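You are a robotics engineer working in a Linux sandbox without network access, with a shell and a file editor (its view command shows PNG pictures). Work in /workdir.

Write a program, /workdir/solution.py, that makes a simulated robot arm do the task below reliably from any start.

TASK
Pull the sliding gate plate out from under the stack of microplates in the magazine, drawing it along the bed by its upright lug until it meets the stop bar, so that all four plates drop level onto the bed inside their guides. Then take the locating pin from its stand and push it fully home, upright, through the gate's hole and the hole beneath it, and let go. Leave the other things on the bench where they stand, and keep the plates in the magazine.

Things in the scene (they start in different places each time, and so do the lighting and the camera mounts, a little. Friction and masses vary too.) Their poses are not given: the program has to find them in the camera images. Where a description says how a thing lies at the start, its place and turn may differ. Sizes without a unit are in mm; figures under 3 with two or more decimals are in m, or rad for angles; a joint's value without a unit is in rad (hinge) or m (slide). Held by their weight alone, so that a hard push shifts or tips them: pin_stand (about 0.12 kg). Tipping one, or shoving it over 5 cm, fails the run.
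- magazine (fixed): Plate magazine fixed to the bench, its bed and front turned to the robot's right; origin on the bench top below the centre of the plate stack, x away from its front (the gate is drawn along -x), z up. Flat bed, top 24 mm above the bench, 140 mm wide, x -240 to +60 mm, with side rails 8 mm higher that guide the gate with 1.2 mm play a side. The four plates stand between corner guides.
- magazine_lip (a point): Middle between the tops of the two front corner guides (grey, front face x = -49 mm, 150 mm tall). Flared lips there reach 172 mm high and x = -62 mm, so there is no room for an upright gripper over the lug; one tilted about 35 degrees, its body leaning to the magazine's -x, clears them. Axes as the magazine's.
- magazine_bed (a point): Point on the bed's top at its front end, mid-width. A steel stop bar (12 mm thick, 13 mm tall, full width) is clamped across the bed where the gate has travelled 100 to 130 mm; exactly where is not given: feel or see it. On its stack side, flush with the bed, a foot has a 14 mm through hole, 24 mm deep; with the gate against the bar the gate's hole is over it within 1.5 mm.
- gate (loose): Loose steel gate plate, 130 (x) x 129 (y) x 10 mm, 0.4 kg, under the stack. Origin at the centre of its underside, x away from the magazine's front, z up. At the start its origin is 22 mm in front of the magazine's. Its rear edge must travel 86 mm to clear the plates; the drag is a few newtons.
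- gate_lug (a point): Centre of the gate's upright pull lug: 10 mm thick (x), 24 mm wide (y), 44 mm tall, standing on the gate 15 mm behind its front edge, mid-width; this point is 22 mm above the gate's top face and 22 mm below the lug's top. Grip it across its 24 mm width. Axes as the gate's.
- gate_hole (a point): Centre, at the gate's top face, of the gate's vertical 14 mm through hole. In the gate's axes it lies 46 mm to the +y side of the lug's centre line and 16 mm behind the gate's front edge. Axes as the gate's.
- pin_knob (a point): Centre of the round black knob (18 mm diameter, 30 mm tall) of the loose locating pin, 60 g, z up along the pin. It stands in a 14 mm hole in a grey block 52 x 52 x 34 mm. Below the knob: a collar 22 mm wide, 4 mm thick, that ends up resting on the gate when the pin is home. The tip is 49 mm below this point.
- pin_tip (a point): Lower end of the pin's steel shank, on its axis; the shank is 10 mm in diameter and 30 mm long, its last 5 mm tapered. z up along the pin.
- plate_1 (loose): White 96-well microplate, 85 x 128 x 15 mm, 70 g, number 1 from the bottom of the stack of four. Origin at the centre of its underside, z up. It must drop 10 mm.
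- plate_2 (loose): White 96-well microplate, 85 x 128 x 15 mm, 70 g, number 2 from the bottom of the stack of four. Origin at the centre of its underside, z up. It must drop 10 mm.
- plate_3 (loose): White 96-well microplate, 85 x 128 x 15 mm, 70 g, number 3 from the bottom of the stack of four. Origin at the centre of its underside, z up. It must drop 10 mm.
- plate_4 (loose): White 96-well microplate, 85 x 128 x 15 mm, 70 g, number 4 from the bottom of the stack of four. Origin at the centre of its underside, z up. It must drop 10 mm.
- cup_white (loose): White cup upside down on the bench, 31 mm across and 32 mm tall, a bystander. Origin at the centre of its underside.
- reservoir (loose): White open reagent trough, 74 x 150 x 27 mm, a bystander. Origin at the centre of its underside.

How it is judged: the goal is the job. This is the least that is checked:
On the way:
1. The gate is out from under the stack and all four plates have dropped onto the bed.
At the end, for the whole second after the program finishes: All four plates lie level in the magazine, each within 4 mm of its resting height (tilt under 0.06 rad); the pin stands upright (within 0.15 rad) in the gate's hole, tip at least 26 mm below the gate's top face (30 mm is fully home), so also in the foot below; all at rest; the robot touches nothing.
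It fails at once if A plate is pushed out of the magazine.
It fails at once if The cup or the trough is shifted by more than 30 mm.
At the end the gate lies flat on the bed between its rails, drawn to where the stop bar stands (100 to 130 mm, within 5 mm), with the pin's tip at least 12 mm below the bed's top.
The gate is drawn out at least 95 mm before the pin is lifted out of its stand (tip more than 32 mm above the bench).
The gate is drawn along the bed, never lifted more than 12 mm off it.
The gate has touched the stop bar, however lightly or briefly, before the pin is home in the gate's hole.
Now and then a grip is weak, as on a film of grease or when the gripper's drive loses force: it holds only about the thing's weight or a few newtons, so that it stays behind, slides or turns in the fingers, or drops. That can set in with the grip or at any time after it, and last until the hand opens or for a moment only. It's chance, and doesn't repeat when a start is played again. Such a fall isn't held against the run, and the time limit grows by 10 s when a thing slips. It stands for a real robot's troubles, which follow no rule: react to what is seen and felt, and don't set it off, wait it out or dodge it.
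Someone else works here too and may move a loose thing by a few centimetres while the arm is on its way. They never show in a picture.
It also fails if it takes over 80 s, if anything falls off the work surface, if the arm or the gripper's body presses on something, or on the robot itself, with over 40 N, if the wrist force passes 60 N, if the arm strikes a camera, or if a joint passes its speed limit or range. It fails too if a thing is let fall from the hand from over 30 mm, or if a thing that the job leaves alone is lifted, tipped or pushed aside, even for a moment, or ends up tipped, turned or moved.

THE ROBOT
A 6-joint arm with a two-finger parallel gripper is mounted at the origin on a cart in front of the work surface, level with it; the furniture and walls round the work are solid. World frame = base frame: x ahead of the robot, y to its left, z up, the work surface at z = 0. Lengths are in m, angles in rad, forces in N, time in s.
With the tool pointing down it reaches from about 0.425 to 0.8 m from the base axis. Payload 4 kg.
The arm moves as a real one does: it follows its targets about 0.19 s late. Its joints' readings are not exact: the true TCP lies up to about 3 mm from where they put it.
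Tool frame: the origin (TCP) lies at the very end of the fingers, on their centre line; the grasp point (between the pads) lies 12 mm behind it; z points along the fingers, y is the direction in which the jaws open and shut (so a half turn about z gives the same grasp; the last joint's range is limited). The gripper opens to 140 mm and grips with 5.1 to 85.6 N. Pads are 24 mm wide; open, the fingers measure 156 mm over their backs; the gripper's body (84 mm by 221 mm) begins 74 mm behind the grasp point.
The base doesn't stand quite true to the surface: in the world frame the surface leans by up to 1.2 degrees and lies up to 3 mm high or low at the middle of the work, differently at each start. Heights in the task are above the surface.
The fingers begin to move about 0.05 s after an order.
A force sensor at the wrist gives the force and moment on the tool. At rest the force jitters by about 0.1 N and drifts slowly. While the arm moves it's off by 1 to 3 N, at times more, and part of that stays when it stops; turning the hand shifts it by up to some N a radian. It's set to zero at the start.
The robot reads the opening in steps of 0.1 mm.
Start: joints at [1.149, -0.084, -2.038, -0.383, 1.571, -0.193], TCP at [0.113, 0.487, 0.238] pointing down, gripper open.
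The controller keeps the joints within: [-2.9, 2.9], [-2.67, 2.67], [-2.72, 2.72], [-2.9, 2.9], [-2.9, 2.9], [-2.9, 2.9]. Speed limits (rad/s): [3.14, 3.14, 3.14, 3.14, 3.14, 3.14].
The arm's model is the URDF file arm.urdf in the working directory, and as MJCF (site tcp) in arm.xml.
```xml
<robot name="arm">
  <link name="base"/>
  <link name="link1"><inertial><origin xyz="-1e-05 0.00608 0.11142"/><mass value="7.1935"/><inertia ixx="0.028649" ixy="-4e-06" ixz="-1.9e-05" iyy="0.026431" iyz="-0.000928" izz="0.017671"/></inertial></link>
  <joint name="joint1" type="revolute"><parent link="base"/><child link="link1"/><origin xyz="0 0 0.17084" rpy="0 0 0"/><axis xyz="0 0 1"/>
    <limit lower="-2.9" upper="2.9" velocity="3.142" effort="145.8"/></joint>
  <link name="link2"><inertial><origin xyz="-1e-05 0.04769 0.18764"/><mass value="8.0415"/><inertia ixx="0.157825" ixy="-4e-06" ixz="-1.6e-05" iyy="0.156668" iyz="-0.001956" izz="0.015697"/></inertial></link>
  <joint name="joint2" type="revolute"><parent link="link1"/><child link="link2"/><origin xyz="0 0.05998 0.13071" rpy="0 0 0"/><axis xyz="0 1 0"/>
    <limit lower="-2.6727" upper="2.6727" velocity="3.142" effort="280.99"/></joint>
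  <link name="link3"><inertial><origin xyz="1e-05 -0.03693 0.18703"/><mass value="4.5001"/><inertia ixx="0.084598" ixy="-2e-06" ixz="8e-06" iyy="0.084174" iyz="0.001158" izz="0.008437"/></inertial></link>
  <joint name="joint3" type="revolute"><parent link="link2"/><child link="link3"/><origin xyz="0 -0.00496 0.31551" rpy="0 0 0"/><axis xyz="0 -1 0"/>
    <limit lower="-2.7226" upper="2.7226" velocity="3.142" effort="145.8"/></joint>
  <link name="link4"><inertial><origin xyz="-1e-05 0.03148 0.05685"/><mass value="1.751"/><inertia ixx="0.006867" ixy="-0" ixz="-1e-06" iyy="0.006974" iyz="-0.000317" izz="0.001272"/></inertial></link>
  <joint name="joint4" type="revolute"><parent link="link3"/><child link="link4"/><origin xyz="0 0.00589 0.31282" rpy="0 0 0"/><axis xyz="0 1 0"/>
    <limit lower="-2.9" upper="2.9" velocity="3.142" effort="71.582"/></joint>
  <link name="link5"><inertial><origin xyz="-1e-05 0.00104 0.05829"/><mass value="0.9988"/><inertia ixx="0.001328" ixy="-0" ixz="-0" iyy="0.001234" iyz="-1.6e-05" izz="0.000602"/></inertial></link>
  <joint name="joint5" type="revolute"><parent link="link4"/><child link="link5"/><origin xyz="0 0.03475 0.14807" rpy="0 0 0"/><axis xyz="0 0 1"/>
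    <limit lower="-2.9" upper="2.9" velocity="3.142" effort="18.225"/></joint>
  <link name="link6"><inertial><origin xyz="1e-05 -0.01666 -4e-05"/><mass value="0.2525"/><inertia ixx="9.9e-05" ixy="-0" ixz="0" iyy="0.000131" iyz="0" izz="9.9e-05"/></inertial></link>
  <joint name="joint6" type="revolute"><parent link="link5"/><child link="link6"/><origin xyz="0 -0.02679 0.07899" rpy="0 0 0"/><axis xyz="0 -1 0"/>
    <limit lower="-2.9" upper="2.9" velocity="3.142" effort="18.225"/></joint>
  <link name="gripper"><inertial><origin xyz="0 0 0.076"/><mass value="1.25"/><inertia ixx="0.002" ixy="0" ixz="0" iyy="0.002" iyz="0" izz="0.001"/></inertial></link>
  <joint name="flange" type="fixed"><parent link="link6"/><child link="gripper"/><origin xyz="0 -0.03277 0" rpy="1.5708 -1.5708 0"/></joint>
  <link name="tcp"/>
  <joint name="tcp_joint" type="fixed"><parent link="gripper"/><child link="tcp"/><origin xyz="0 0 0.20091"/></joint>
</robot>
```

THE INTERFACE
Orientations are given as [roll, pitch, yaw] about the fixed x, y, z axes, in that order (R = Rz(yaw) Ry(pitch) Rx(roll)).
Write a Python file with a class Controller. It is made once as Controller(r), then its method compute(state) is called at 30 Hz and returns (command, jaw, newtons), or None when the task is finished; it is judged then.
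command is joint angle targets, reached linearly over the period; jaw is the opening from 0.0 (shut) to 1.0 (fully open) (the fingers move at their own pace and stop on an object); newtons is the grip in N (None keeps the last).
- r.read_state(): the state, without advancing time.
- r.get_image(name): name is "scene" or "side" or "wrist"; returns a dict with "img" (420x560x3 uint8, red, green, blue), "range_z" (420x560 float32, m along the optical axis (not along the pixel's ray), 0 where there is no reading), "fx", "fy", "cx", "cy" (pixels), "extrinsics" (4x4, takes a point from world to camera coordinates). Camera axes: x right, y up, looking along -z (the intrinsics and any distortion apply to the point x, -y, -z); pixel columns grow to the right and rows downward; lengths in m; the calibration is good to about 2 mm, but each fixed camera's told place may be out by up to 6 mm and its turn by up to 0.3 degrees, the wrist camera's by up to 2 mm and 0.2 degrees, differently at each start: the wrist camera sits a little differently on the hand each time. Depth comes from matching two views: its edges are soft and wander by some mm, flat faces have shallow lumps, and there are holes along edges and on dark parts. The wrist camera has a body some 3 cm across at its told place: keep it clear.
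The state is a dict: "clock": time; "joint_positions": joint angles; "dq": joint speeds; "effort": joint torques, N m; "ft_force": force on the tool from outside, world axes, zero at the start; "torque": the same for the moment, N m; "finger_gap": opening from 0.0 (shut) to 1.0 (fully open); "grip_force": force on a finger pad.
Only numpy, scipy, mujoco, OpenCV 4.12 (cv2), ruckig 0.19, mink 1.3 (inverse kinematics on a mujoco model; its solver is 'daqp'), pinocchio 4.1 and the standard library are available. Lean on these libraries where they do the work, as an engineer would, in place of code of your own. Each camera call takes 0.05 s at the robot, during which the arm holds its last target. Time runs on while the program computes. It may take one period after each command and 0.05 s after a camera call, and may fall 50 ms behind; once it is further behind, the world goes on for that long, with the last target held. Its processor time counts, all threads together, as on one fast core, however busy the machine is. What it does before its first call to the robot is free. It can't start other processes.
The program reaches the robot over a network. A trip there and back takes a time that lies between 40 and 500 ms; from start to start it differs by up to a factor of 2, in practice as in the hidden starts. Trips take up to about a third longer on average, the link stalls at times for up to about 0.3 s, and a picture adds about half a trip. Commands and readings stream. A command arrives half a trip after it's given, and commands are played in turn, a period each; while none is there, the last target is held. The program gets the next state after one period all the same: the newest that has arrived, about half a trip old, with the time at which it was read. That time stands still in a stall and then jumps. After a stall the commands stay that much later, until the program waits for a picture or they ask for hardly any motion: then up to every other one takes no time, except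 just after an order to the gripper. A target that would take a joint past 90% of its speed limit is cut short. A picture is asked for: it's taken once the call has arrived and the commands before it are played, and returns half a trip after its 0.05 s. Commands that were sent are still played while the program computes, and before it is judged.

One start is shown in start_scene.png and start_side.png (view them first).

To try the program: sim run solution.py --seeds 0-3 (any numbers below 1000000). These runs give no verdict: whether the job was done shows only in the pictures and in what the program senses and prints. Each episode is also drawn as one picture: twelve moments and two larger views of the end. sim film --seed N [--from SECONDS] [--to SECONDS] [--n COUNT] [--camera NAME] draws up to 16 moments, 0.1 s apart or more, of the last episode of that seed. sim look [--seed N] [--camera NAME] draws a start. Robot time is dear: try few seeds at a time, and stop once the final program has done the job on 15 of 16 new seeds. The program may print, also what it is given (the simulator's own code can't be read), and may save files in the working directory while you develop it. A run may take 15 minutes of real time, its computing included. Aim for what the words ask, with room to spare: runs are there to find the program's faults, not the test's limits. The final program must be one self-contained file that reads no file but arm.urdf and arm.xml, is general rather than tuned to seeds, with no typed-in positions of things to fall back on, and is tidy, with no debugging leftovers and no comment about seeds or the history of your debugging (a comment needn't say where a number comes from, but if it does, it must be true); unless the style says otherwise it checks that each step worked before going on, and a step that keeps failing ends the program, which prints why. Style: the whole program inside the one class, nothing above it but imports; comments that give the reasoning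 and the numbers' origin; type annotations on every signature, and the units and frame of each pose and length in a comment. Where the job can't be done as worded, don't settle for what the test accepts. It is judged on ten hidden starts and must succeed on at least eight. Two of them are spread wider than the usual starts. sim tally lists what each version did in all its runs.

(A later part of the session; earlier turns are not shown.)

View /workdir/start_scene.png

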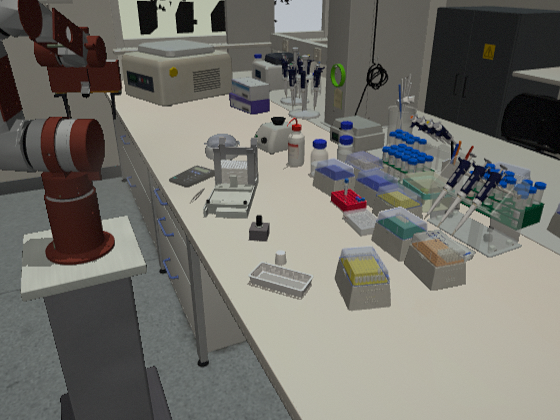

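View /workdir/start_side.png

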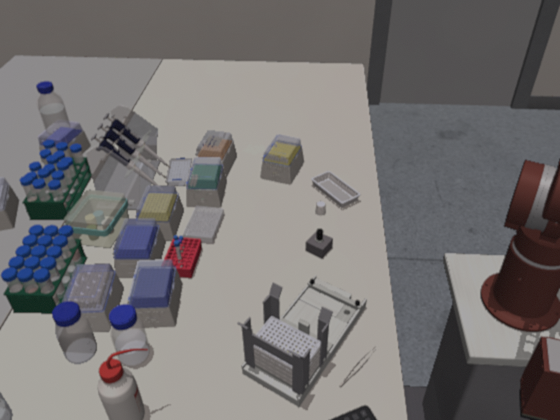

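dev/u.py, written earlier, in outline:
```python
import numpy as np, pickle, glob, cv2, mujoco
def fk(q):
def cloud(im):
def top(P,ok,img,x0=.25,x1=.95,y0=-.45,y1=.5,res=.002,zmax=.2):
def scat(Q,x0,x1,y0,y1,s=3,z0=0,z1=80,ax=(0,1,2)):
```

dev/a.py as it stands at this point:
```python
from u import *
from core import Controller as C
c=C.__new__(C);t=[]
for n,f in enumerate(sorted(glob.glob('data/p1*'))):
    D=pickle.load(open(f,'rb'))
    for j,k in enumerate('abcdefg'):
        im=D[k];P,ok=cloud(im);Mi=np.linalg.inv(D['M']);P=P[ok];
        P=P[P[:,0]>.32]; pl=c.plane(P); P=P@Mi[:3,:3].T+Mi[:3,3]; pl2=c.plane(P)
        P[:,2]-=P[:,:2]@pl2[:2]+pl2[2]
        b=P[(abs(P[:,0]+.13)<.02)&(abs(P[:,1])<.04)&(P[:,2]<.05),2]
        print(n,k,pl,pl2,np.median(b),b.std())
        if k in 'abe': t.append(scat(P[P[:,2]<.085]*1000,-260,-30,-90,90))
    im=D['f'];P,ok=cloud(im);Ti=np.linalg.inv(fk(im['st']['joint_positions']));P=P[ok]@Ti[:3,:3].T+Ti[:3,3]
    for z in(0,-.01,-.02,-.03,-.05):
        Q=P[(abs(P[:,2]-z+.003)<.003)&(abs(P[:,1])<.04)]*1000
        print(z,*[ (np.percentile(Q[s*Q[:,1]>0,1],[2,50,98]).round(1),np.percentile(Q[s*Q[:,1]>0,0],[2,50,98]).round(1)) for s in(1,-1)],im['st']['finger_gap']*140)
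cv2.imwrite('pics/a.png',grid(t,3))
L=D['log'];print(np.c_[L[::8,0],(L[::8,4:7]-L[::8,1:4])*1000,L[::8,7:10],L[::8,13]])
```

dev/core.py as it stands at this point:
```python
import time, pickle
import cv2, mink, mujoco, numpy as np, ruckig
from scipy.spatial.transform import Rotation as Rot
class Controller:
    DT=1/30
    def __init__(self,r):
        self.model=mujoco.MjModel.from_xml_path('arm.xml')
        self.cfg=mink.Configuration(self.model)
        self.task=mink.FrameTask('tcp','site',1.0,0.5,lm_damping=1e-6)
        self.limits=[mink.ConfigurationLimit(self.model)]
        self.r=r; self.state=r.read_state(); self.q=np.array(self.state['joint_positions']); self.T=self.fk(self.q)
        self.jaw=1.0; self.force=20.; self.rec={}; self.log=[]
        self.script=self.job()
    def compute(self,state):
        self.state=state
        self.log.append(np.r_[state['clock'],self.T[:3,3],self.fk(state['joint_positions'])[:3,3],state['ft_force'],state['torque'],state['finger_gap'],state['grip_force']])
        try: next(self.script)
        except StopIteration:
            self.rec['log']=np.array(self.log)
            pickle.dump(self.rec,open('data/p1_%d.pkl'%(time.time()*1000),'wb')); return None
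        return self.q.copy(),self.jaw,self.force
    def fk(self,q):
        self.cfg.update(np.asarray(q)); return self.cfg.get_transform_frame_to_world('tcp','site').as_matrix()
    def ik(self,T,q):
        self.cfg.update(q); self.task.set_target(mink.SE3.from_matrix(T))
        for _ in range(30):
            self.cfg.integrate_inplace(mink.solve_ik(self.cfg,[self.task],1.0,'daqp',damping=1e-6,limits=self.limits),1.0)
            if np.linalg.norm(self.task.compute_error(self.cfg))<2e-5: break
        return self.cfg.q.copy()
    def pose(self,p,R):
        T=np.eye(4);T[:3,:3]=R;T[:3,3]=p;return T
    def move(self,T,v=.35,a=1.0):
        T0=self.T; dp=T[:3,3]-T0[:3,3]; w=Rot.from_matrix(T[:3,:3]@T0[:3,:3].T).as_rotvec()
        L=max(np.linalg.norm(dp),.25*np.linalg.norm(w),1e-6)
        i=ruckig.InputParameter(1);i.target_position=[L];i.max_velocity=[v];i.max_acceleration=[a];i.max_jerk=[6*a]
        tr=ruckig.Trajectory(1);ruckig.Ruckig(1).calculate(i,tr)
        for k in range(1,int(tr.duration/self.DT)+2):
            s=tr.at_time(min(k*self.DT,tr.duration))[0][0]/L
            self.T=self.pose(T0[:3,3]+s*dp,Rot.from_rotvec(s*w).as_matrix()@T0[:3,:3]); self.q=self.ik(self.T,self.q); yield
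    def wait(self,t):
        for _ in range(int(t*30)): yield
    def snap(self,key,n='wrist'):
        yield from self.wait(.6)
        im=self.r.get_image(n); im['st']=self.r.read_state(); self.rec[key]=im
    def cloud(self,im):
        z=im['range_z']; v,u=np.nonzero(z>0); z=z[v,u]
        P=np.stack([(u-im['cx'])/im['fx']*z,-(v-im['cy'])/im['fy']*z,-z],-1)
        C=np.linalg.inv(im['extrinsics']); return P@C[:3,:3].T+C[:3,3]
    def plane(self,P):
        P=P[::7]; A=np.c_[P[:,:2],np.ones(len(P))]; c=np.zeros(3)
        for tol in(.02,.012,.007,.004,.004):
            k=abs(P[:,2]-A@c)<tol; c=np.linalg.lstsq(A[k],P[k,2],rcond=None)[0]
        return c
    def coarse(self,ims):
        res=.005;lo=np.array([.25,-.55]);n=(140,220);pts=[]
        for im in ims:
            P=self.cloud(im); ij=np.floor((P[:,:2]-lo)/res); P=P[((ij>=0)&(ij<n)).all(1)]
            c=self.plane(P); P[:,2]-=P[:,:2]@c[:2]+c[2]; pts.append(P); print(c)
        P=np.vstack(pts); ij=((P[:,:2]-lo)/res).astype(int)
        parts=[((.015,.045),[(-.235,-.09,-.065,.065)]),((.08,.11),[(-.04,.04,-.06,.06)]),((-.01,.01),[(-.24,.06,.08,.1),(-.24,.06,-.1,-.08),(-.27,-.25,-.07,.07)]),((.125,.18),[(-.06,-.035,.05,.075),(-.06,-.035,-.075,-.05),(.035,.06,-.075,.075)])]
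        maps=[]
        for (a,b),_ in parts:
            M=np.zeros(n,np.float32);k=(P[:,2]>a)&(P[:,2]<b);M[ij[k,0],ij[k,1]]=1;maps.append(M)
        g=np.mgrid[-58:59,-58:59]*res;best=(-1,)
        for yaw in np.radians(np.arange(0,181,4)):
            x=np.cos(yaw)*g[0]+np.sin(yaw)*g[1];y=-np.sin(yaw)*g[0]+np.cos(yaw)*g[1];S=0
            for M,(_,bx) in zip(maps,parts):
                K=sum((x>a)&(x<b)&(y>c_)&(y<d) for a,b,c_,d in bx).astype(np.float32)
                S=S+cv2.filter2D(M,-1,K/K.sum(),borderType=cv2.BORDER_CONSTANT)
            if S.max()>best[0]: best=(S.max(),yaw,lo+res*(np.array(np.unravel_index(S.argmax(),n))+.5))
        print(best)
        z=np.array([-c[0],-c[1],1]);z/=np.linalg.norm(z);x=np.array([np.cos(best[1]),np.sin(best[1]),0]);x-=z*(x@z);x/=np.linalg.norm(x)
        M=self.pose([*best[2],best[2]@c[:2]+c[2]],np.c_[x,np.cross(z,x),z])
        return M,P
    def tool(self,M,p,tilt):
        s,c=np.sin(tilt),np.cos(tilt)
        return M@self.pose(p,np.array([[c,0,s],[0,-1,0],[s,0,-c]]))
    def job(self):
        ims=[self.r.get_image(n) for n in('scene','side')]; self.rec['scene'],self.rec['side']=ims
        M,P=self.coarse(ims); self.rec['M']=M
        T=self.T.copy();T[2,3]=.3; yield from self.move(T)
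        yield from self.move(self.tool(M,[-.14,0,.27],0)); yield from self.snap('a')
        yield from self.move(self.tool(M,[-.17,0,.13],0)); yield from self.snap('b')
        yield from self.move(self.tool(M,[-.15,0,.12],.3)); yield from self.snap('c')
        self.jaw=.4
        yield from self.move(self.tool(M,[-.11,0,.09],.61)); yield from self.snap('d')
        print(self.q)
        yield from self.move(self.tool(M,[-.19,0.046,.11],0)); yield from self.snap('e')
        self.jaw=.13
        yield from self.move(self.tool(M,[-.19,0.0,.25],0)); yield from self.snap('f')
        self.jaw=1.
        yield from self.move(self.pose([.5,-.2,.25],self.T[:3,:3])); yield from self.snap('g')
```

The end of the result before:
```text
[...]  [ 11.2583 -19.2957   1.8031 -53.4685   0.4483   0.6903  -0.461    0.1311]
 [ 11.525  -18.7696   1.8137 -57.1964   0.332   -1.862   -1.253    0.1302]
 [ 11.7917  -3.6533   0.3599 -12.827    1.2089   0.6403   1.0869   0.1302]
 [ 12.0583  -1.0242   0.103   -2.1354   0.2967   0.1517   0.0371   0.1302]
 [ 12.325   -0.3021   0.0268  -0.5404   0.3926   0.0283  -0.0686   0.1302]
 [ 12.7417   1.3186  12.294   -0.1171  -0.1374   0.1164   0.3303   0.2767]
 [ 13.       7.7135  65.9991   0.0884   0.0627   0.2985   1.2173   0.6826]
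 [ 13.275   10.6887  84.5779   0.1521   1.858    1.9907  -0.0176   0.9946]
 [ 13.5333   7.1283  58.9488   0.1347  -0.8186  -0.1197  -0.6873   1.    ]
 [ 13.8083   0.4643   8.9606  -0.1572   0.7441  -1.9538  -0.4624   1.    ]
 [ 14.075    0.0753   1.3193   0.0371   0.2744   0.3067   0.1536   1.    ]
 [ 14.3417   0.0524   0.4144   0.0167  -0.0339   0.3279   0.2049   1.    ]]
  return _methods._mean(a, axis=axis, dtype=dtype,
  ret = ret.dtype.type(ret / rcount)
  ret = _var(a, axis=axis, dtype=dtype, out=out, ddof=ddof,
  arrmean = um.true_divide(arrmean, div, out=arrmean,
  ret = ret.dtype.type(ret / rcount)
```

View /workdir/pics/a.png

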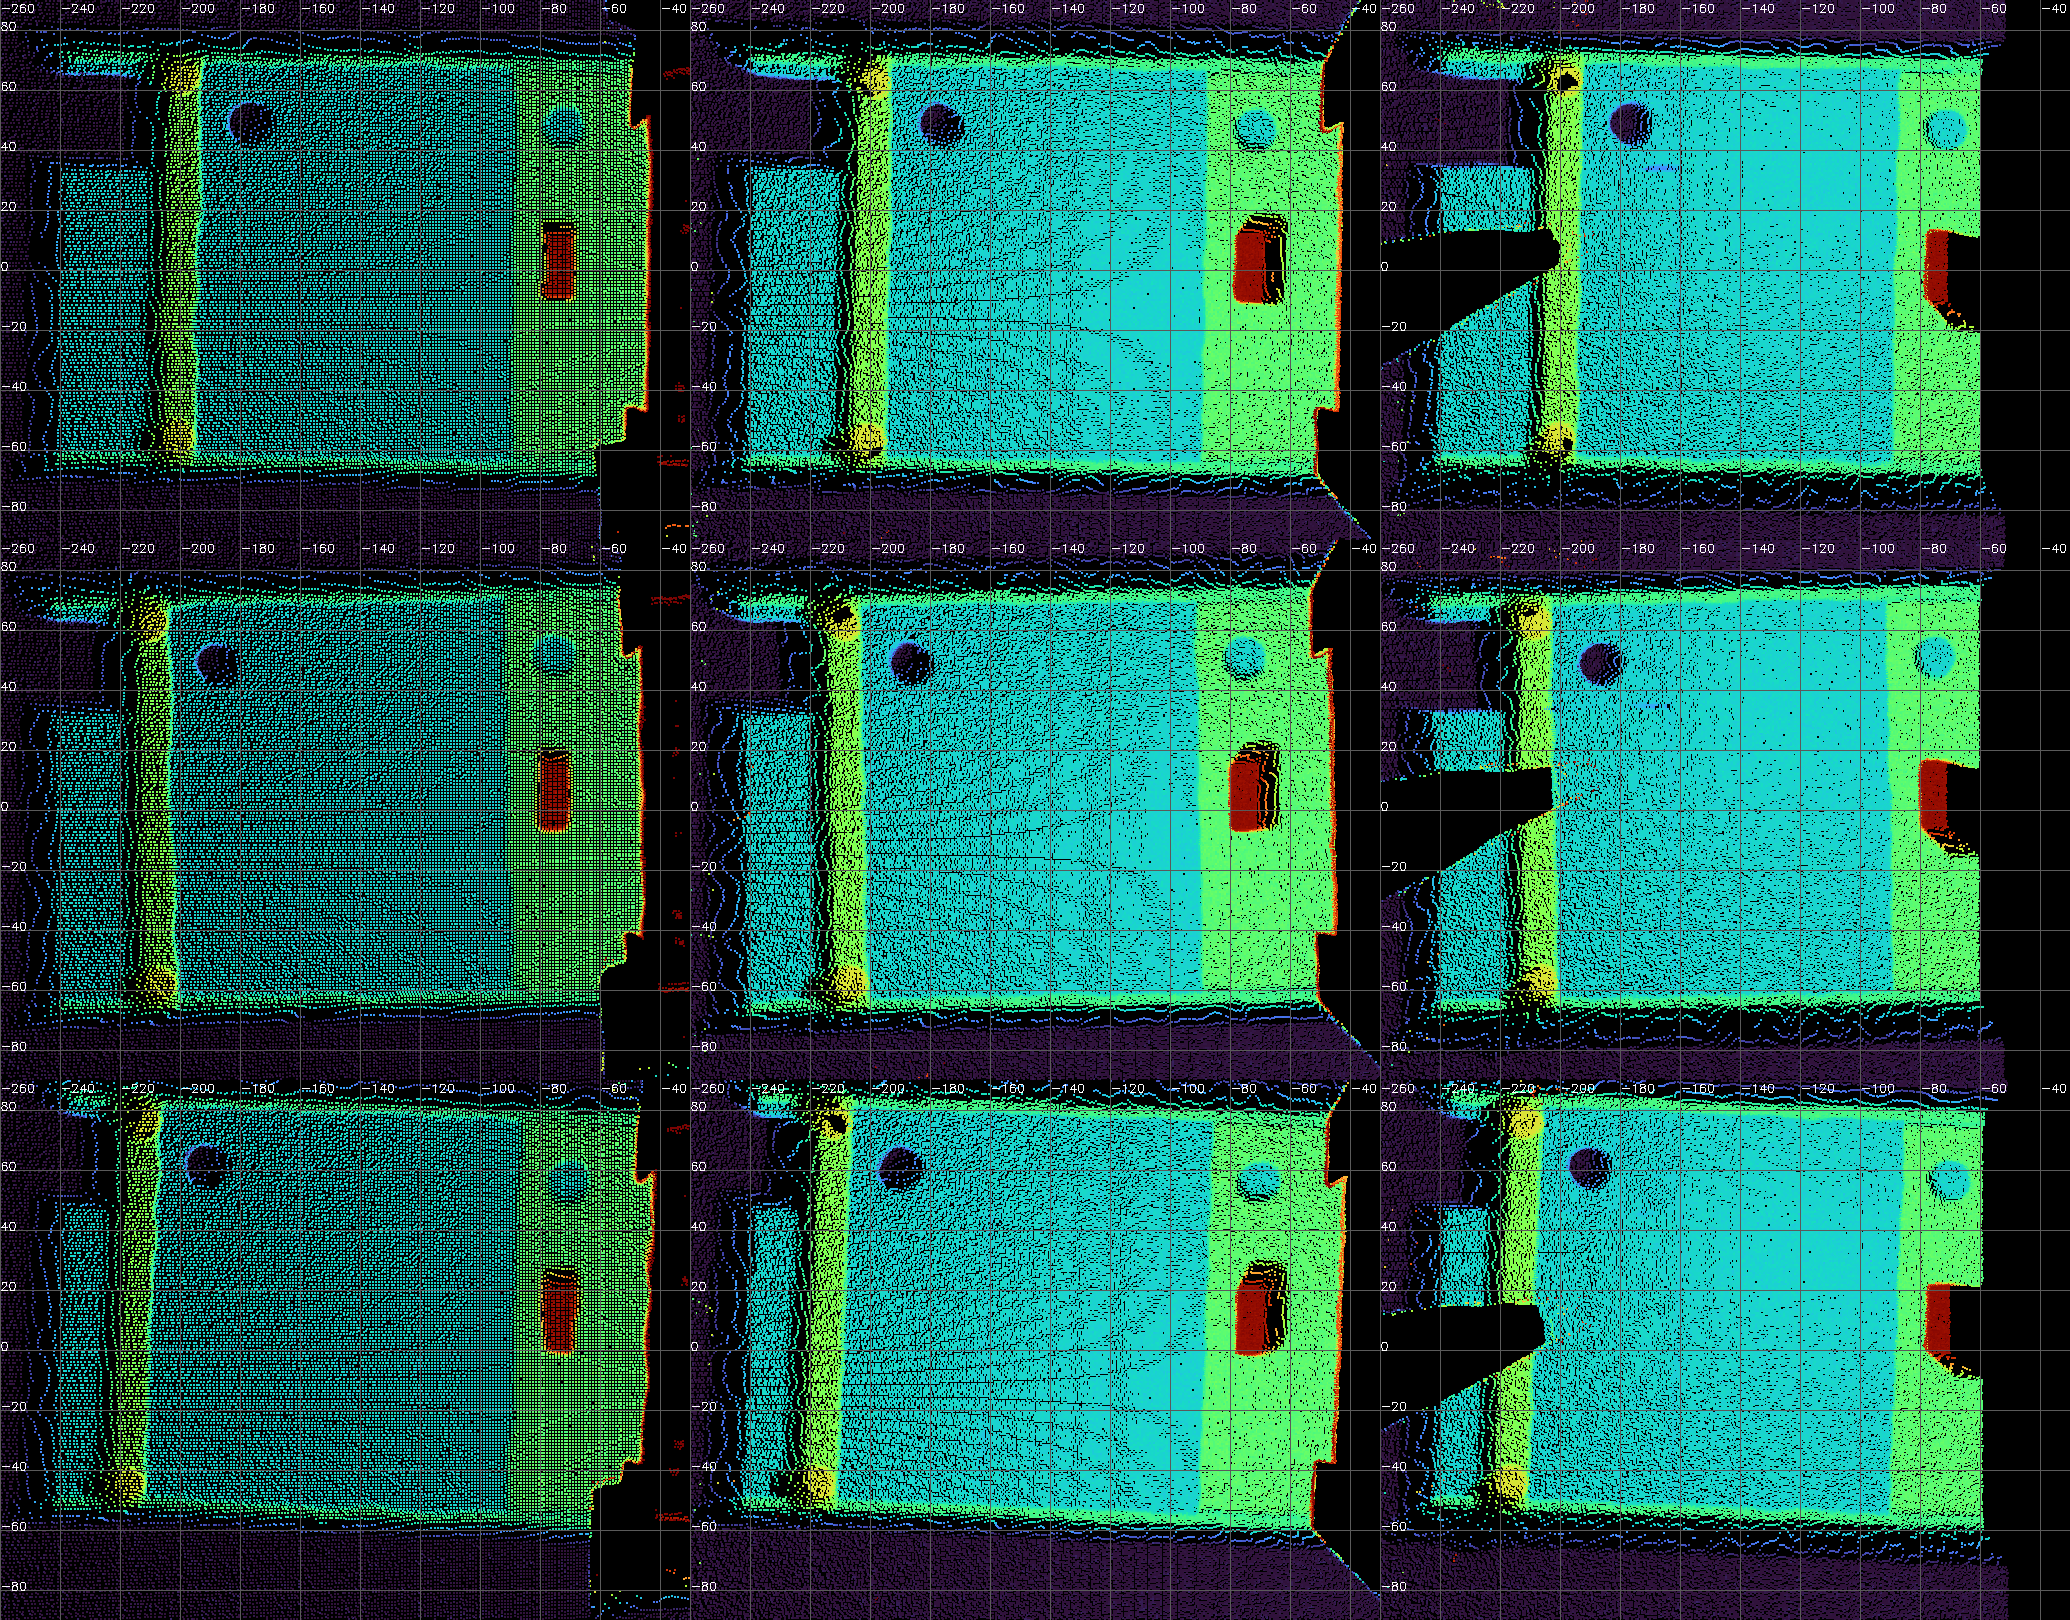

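```bash
cd /workdir; cat > dev/b.py <<'E'
from u import *
from core import Controller as C
class R:
    def read_state(s): return {'joint_positions':np.array([1.149,-.084,-2.038,-.383,1.571,-.193])}
c=C(R())
q0=np.array([-.3,.3,-2,-.7,1.57,-1.5])
for x,y,yaw in[(.5625,.0575,56),(.53,.03,50),(.53,.15,50),(.53,.03,90),(.53,.25,90),(.72,.25,90),(.72,.25,50),(.72,.03,120),(.55,.1,120)]:
    a=np.radians(yaw);M=c.pose([x,y,0],[[np.cos(a),-np.sin(a),0],[np.sin(a),np.cos(a),0],[0,0,1]])
    print(x,y,yaw)
    for p,t in[([-.065,0,.046],.61),([-.195,0,.046],.61),([-.23,0,.09],.61),([-.2,.046,.04],0),([-.17,0,.13],0)]:
        T=c.tool(M,p,t);q=c.ik(T,q0);fk(q);print('  ',q,'%.4f'%np.linalg.norm(c.fk(q)-T),d.xpos[4],d.xpos[5])
E
python3 dev/b.py
```

```text
0.5625 0.0575 56
   [-0.475   0.6531 -2.3905 -1.5552  2.1759 -1.4266] 0.0000 [ 0.2256 -0.0475  0.2408] [ 0.3727 -0.0841  0.253 ]
   [-0.7739  0.4045 -2.4969 -1.2057  2.1695 -1.7899] 0.0000 [ 0.1846 -0.0953  0.2878] [ 0.314  -0.1731  0.2693]
   [-0.8545  0.1366 -2.4776 -0.8649  2.1573 -1.8859] 0.0000 [ 0.1775 -0.1112  0.3438] [ 0.2994 -0.1983  0.3175]
   [-0.427   0.3149 -2.5518 -1.2959  1.5708 -1.4044] 0.0000 [ 0.1915 -0.0202  0.3005] [ 0.3406 -0.0499  0.3005]
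   [-0.3795  0.0685 -2.309  -0.8067  1.5708 -1.3569] 0.0000 [ 0.2437 -0.0316  0.3905] [ 0.3941 -0.0542  0.3905]
0.53 0.03 50
   [-0.5622  0.6618 -2.5327 -1.7181  2.1744 -1.4055] 0.0000 [ 0.1825 -0.043   0.2381] [ 0.3258 -0.0922  0.252 ]
   [-0.8975  0.332  -2.6573 -1.281   2.167  -1.8125] 0.0000 [ 0.1413 -0.0795  0.2906] [ 0.26   -0.1725  0.2703]
   [-0.9881 -0.0232 -2.6291 -0.8378  2.1519 -1.9199] 0.0000 [ 0.1347 -0.0937  0.348 ] [ 0.2436 -0.1958  0.319 ]
   [-0.5062  0.2492 -2.6968 -1.3752  1.5708 -1.3789] 0.0000 [ 0.1508 -0.0139  0.3005] [ 0.2971 -0.0553  0.3005]
   [-0.4569 -0.0689 -2.4463 -0.8066  1.5708 -1.3296] 0.0000 [ 0.2016 -0.0312  0.3905] [ 0.3498 -0.0654  0.3905]
0.53 0.15 50
   [-0.2821  0.8939 -2.5187 -2.1171  2.1223 -1.0764] 0.0000 [0.1728 0.0133 0.1978] [0.3193 0.0071 0.238 ]
   [-0.6099  0.7542 -2.7226 -1.9599  2.1758 -1.4677] 0.0275 [ 0.1276 -0.0149  0.2361] [ 0.2687 -0.0711  0.2441]
   [-0.7398 -0.0083 -2.7226 -1.0563  2.1705 -1.6546] 0.0777 [ 0.1349 -0.0406  0.3324] [ 0.2673 -0.1144  0.3195]
   [-0.1894  0.2336 -2.7226 -1.3829  1.5701 -1.0621] 0.0044 [0.1398 0.0352 0.301 ] [0.2918 0.0415 0.3007]
   [-0.1822 -0.1096 -2.4818 -0.8014  1.5708 -1.0548] 0.0000 [0.1911 0.0267 0.3905] [0.343  0.0341 0.3905]
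0.53 0.03 90
   [-0.5058  0.4861 -2.001  -0.5898  2.0957 -2.1651] 0.0000 [ 0.325  -0.1104  0.3323] [ 0.4646 -0.148   0.2848]
   [-0.691   0.5795 -1.7432 -0.3328  2.028  -2.3607] 0.0000 [ 0.348  -0.2088  0.3519] [ 0.4744 -0.2682  0.2916]
   [-0.7339  0.5362 -1.6206 -0.1483  2.0102 -2.404 ] 0.0000 [ 0.354  -0.2373  0.3998] [ 0.4769 -0.3013  0.337 ]
   [-0.5254  0.469  -2.2288 -1.127   1.5708 -2.0962] 0.0000 [ 0.2701 -0.0862  0.3005] [ 0.4157 -0.1304  0.3005]
   [-0.4337  0.2738 -2.054  -0.757   1.5708 -2.0045] 0.0000 [ 0.3094 -0.0761  0.3905] [ 0.4583 -0.1068  0.3905]
0.53 0.25 90
   [-0.1137  0.5818 -2.1564 -1.0884  2.1763 -1.7092] 0.0000 [0.3012 0.0269 0.2774] [0.4518 0.0447 0.2657]
   [-0.3546  0.4851 -2.1123 -0.7885  2.1379 -1.9951] 0.0000 [ 0.311  -0.0502  0.313 ] [ 0.458  -0.0676  0.2781]
   [-0.4154  0.3534 -2.055  -0.5627  2.1225 -2.0645] 0.0000 [ 0.316  -0.0728  0.3651] [ 0.4604 -0.0985  0.3249]
   [-0.0949  0.4234 -2.3232 -1.1758  1.5708 -1.6657] 0.0000 [0.2547 0.0369 0.3005] [0.4054 0.0575 0.3005]
   [-0.0296  0.2415 -2.0979 -0.7685  1.5708 -1.6004] 0.0000 [0.302  0.052  0.3905] [0.451  0.0823 0.3905]
0.72 0.25 90
   [-0.0834  0.9536 -1.3594 -0.6841  2.1784 -1.6725] 0.0000 [0.4912 0.02   0.2727] [0.6414 0.0424 0.2641]
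   [-0.2622  0.9173 -1.3199 -0.4872  2.1571 -1.8873] 0.0000 [ 0.4952 -0.0699  0.3   ] [ 0.6449 -0.0741  0.2736]
   [-0.3087  0.8407 -1.2719 -0.3325  2.1481 -1.9419] 0.0000 [ 0.4978 -0.0948  0.3507] [ 0.6464 -0.1057  0.3199]
   [-0.068   0.787  -1.5812 -0.7974  1.5708 -1.6388] 0.0000 [0.4451 0.0308 0.3005] [0.5952 0.0554 0.3005]
   [-0.0218  0.7418 -1.3063 -0.4773  1.5708 -1.5926] 0.0000 [0.4922 0.0502 0.3905] [0.641  0.0817 0.3905]
0.72 0.25 50
   [-0.0168  1.0313 -1.7773 -1.6524  2.0319 -0.7908] 0.0000 [0.3739 0.0546 0.168 ] [0.51   0.0871 0.2277]
   [-0.2204  0.8846 -2.1629 -1.7876  2.1045 -1.0074] 0.0000 [ 0.2802 -0.0003  0.19  ] [0.4254 0.0028 0.2353]
   [-0.2863  0.6631 -2.3004 -1.6655  2.1235 -1.0812] 0.0000 [ 0.2567 -0.0121  0.2423] [ 0.4033 -0.019   0.2822]
   [ 0.0549  0.5728 -2.0161 -1.018   1.5708 -0.8178] 0.0000 [0.3314 0.0792 0.3005] [0.4773 0.122  0.3005]
   [ 0.0393  0.4658 -1.7698 -0.6648  1.5708 -0.8333] 0.0000 [0.3852 0.0761 0.3905] [0.5318 0.1167 0.3905]
0.72 0.03 120
   [-0.2998  1.0182 -0.9157  0.1103  1.9708 -2.4919] 0.0734 [ 0.5539 -0.1075  0.356 ] [ 0.6901 -0.1132  0.2885]
   [-0.3948  0.9775 -1.0048  0.0955  1.926  -2.5821] 0.1806 [ 0.5295 -0.1547  0.3529] [ 0.6624 -0.1724  0.281 ]
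   [-0.4172  1.4719  0.1045  0.7175  1.9151 -2.6029] 0.1358 [ 0.5918 -0.1956  0.3959] [ 0.7238 -0.2161  0.3231]
   [-0.3301  1.1214 -0.9069 -0.4574  1.5708 -2.4245] 0.0000 [ 0.5541 -0.1255  0.3005] [ 0.7054 -0.1406  0.3005]
   [-0.2625  1.0582 -0.7246 -0.212   1.5708 -2.3569] 0.0000 [ 0.5767 -0.0919  0.3905] [ 0.7287 -0.0967  0.3905]
0.55 0.1 120
   [-0.2743  0.6866 -1.5149 -0.1668  1.9823 -2.4672] 0.0000 [ 0.4522 -0.064   0.3611] [ 0.5891 -0.0664  0.2948]
   [-0.3958  0.9387 -1.0195  0.1199  1.9255 -2.5831] 0.0000 [ 0.5256 -0.1536  0.3698] [ 0.6584 -0.1715  0.2979]
   [-0.4234  0.9886 -0.7736  0.3246  1.912  -2.6087] 0.0000 [ 0.5453 -0.1789  0.4155] [ 0.677  -0.2002  0.3425]
   [-0.3119  0.6642 -1.8299 -0.9233  1.5708 -2.4063] 0.0000 [ 0.3834 -0.0596  0.3005] [ 0.535  -0.072   0.3005]
   [-0.225   0.503  -1.7107 -0.6428  1.5708 -2.3194] 0.0000 [ 0.4059 -0.0304  0.3905] [ 0.558  -0.0296  0.3905]
```

```bash
cd /workdir; cat > dev/v1.py <<'E'
import sys; sys.path.insert(0,'/workdir/dev')
E
python3 - <<'E'
s=open('dev/core.py').read()
s=s[:s.index('    def job(self)')]
s+='''
    def level(self,im,F,z,x0,x1,y0,y1,res=.0005):
        g=np.stack(np.meshgrid(np.arange(x0,x1,res),np.arange(y0,y1,res),indexing='ij'),-1)
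        E=im['extrinsics']@F; p=g@E[:3,:2].T+E[:3,2]*z+E[:3,3]
        u=(im['cx']+im['fx']*p[...,0]/-p[...,2]).astype(np.float32);v=(im['cy']-im['fy']*p[...,1]/-p[...,2]).astype(np.float32)
        d=im['range_z'];ok=(d>0).astype(np.float32)
        d=np.where(d>0,d,cv2.blur(d,(3,3))/np.maximum(cv2.blur(ok,(3,3)),1e-3));d[d==0]=np.nan
        d=cv2.remap(d,u,v,cv2.INTER_LINEAR,borderValue=np.nan)
        cz=np.linalg.inv(E)[2,3]
        return g,cz+(z-cz)*d/-p[...,2]
    def blobs(self,g,mask,res=.0005):
        n,l,st,_=cv2.connectedComponentsWithStats(mask.astype(np.uint8))
        return [(st[i,4]*res*res,g[l==i].mean(0)) for i in range(1,n) if st[i,4]>40]
    def survey(self,im,M):
        P=self.cloud(im);P=(P-M[:3,3])@M[:3,:3];c=self.plane(P)
        M=M@self.pose([0,0,c[2]],Rot.from_rotvec([c[1],-c[0],0]).as_matrix())
        g,H=self.level(im,M,.030,-.175,-.11,-.1,.1)
        mid=[]
        for r,h in zip(g,H):
            j=np.nonzero(h>.028)[0];l=j[j<200].max();k=j[j>200].min();mid.append([r[0,0],(r[l,1]+r[k,1])/2,r[k,1]-r[l,1]])
        mid=np.array(mid);a=np.polyfit(mid[:,0],mid[:,1],1);print('rails',a,np.median(mid[:,2]))
        M=M@self.pose([0,a[1],0],Rot.from_euler('z',a[0]).as_matrix())
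        g,H=self.level(im,M,.024,-.225,-.15,.03,.062);foot=self.blobs(g,H<.017);print('foot',foot)
        g,H=self.level(im,M,.034,-.11,-.05,.03,.062);hole=self.blobs(g,H<.029);print('hole',hole)
        g,H=self.level(im,M,.078,-.11,-.05,-.03,.03);lug=self.blobs(g,(H>.068)&(H<.082));print('lug',lug)
        f=lambda b,A:min(b,key=lambda e:abs(e[0]-A))[1]
        return M,f(foot,154e-6),f(hole,154e-6),f(lug,240e-6)
    def stand(self,P):
        res=.004;lo=np.array([.25,-.55]);n=(175,275);ij=((P[:,:2]-lo)/res).astype(int)
        g=np.mgrid[-14:15,-14:15]*res;r=np.hypot(*g);S=0
        for (a,b),K,w in[((.026,.042),(r>.012)&(r<.028),1),((.05,.074),r<.011,1),((-.01,.01),(r>.04)&(r<.055),1),((.05,.3),(r>.025)&(r<.055),-3)]:
            M=np.zeros(n,np.float32);k=(P[:,2]>a)&(P[:,2]<b);M[ij[k,0],ij[k,1]]=1
            S=S+w*cv2.filter2D(M,-1,K/K.sum(),borderType=cv2.BORDER_CONSTANT)
        out=[]
        for _ in range(3):
            i=np.unravel_index(S.argmax(),n);out.append((S.max(),lo+res*(np.array(i)+.5)));cv2.circle(S,(int(i[1]),int(i[0])),10,0,-1)
        print(out);return out[0][1]
    def job(self):
        ims=[self.r.get_image(n) for n in('scene','side')]; self.rec['scene'],self.rec['side']=ims
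        M,P=self.coarse(ims); st=self.stand(P)
        T=self.T.copy();T[2,3]=.3; yield from self.move(T)
        yield from self.move(self.tool(M,[-.17,0,.25],0))
        yield from self.move(self.tool(M,[-.17,0,.13],0)); yield from self.snap('b')
        M,foot,hole,lug=self.survey(self.rec['b'],M); self.rec['M']=M
        self.jaw=.35
        g=np.array([hole[0]-.001,lug[1],.056]);z=np.array([np.sin(.61),0,-np.cos(.61)]);g+=.012*z
        yield from self.move(self.tool(M,g-.05*z,.61)); yield from self.snap('pre')
        yield from self.move(self.tool(M,g,.61),.08); yield from self.snap('at')
        self.force=20.;self.jaw=0.;yield from self.wait(1)
        self.rec['t0']=self.state['clock']
        e=g+[foot[0]-hole[0]+.008,0,0]
        yield from self.move(self.tool(M,e,.61),.05); yield from self.wait(.5)
        f0=self.state['ft_force']
        for k in range(100):
            e[0]-=.006/30;self.T=self.tool(M,e,.61);self.q=self.ik(self.T,self.q);yield
            if (self.state['ft_force']-f0)@M[:3,0]>8:break
        print('stop',e[0]-g[0],foot[0]-hole[0]);yield from self.wait(.7)
        self.jaw=.35;yield from self.wait(.6)
        self.rec['t1']=self.state['clock']
        yield from self.move(self.tool(M,e-.05*z,.61)); yield from self.snap('post')
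        yield from self.move(self.tool(M,[foot[0]-.01,foot[1],.11],0)); yield from self.snap('hole')
        g_,H=self.level(self.rec['hole'],M,.034,-.225,-.15,.03,.062);hb=self.blobs(g_,H<.027);print('hole',hb)
        hole=min(hb,key=lambda e:abs(e[0]-154e-6))[1]
        p=(np.r_[st,0]-M[:3,3])@M[:3,:3];self.jaw=.45
        yield from self.move(self.tool(M,[p[0]-.01,p[1],.14],0)); yield from self.snap('p1')
        def knob(im,p):
            g_,H=self.level(im,M,.068,p[0]-.05,p[0]+.05,p[1]-.05,p[1]+.05);hb=self.blobs(g_,(H>.058)&(H<.074));print('knob',hb)
            return min(hb,key=lambda e:abs(e[0]-254e-6))[1]
        p=knob(self.rec['p1'],p)
        yield from self.move(self.tool(M,[p[0],p[1],.085],0)); yield from self.snap('p2')
        p=knob(self.rec['p2'],p)
        yield from self.move(self.tool(M,[p[0],p[1],.043],0),.08); yield from self.snap('p3')
        self.jaw=0.;yield from self.wait(.6);yield from self.snap('p4')
        yield from self.move(self.tool(M,[p[0],p[1],.12],0),.1); yield from self.snap('p5')
        yield from self.move(self.tool(M,[*hole,.12],0)); yield from self.snap('p6')
        yield from self.move(self.tool(M,[*hole,.08],0),.1); yield from self.snap('p7')
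        self.rec['t2']=self.state['clock']
        f0=self.state['ft_force'];e=np.r_[hole,.08]
        for k in range(150):
            e[2]-=.01/30;self.T=self.tool(M,e,0);self.q=self.ik(self.T,self.q);yield
            if (self.state['ft_force']-f0)@M[:3,2]>5:break
        print('home',e);yield from self.wait(.7)
        self.rec['t3']=self.state['clock']
        self.jaw=.25;yield from self.wait(.6)
        yield from self.move(self.tool(M,[*hole,.1],0),.1); yield from self.snap('p8')
'''
open('dev/v1.py','w').write(s.replace('data/p1_','data/p2_'))
E
cat > dev/a.py <<'E'
from u import *
from v1 import Controller as C
c=C.__new__(C)
for f in sorted(glob.glob('data/p0*')):
    D=pickle.load(open(f,'rb'));M,P=c.coarse([D['scene'],D['side']]);c.stand(P)
for f in sorted(glob.glob('data/p1*')):
    D=pickle.load(open(f,'rb'));c.survey(D['b'],D['M'])
E
python3 dev/a.py
```

```text
[-0.0167  0.0026  0.0105]
[-0.0179 -0.0025  0.0087]
(np.float32(3.4338524), np.float64(1.4660765716752369), array([0.5425, 0.2275]))
[(np.float32(2.5837936), array([ 0.448, -0.212])), (np.float32(1.4831854), array([ 0.832, -0.072])), (np.float32(1.1734133), array([ 0.66, -0.24]))]
[0.0044 0.0173 0.0019]
[ 0.0075  0.017  -0.0076]
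(np.float32(3.605379), np.float64(0.9773843811168246), array([0.6925, 0.1375]))
[(np.float32(2.4382236), array([ 0.64 , -0.172])), (np.float32(1.345205), array([ 0.832, -0.06 ])), (np.float32(1.2315092), array([ 0.436, -0.312]))]
[-0.004   0.0149  0.0143]
[-0.005   0.0133  0.0042]
(np.float32(3.5204456), np.float64(0.9773843811168246), array([0.5625, 0.0575]))
[(np.float32(2.3888395), array([ 0.512, -0.352])), (np.float32(1.5457653), array([ 0.828, -0.068])), (np.float32(1.2179071), array([ 0.484, -0.136]))]
[ 0.025   0.0025 -0.0224]
[ 0.0215  0.0004 -0.0096]
(np.float32(3.4599864), np.float64(1.2566370614359172), array([0.6075, 0.1375]))
[(np.float32(2.5638351), array([ 0.388, -0.332])), (np.float32(1.4282725), array([ 0.832, -0.072])), (np.float32(1.2517967), array([ 0.5 , -0.04]))]
[-0.0128 -0.0044  0.0102]
[-0.0138 -0.0019  0.0063]
(np.float32(3.550588), np.float64(0.9773843811168246), array([0.5925, 0.1525]))
[(np.float32(2.6631486), array([ 0.588, -0.308])), (np.float32(1.420935), array([ 0.828, -0.064])), (np.float32(1.2773614), array([ 0.516, -0.036]))]
[-0.0006  0.0146  0.0005]
[0.0006 0.0183 0.0017]
(np.float32(3.5043166), np.float64(1.117010721276371), array([0.6525, 0.1525]))
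[(np.float32(2.5375328), array([ 0.648, -0.232])), (np.float32(1.5339894), array([ 0.832, -0.068])), (np.float32(1.2087706), array([ 0.596, -0.052]))]
rails [-0.0098  0.0008] 0.13100000000000012
foot [(np.float64(0.00042075), array([-0.2178,  0.0452])), (np.float64(0.0001305), array([-0.1761,  0.0452]))]
hole [(np.float64(0.000689), array([-0.0995,  0.0457])), (np.float64(0.000135), array([-0.0724,  0.0446]))]
lug [(np.float64(0.00023600000000000002), array([-0.0744, -0.0007]))]
rails [0.0131 0.0056] 0.13050000000000012
foot [(np.float64(0.00015875), array([-0.2225,  0.0437])), (np.float64(0.00012575), array([-0.1849,  0.045 ]))]
hole [(np.float64(0.00060925), array([-0.1007,  0.0456])), (np.float64(0.00014175000000000003), array([-0.0753,  0.0454]))]
lug [(np.float64(0.0002325), array([-0.0765, -0.0001]))]
rails [-0.041   0.0072] 0.13100000000000012
foot [(np.float64(0.00013025), array([-0.1909,  0.0447]))]
hole [(np.float64(0.000689), array([-0.0995,  0.0457])), (np.float64(0.00012925), array([-0.0728,  0.0453]))]
lug [(np.float64(0.00023750000000000003), array([-0.074 , -0.0001]))]
```

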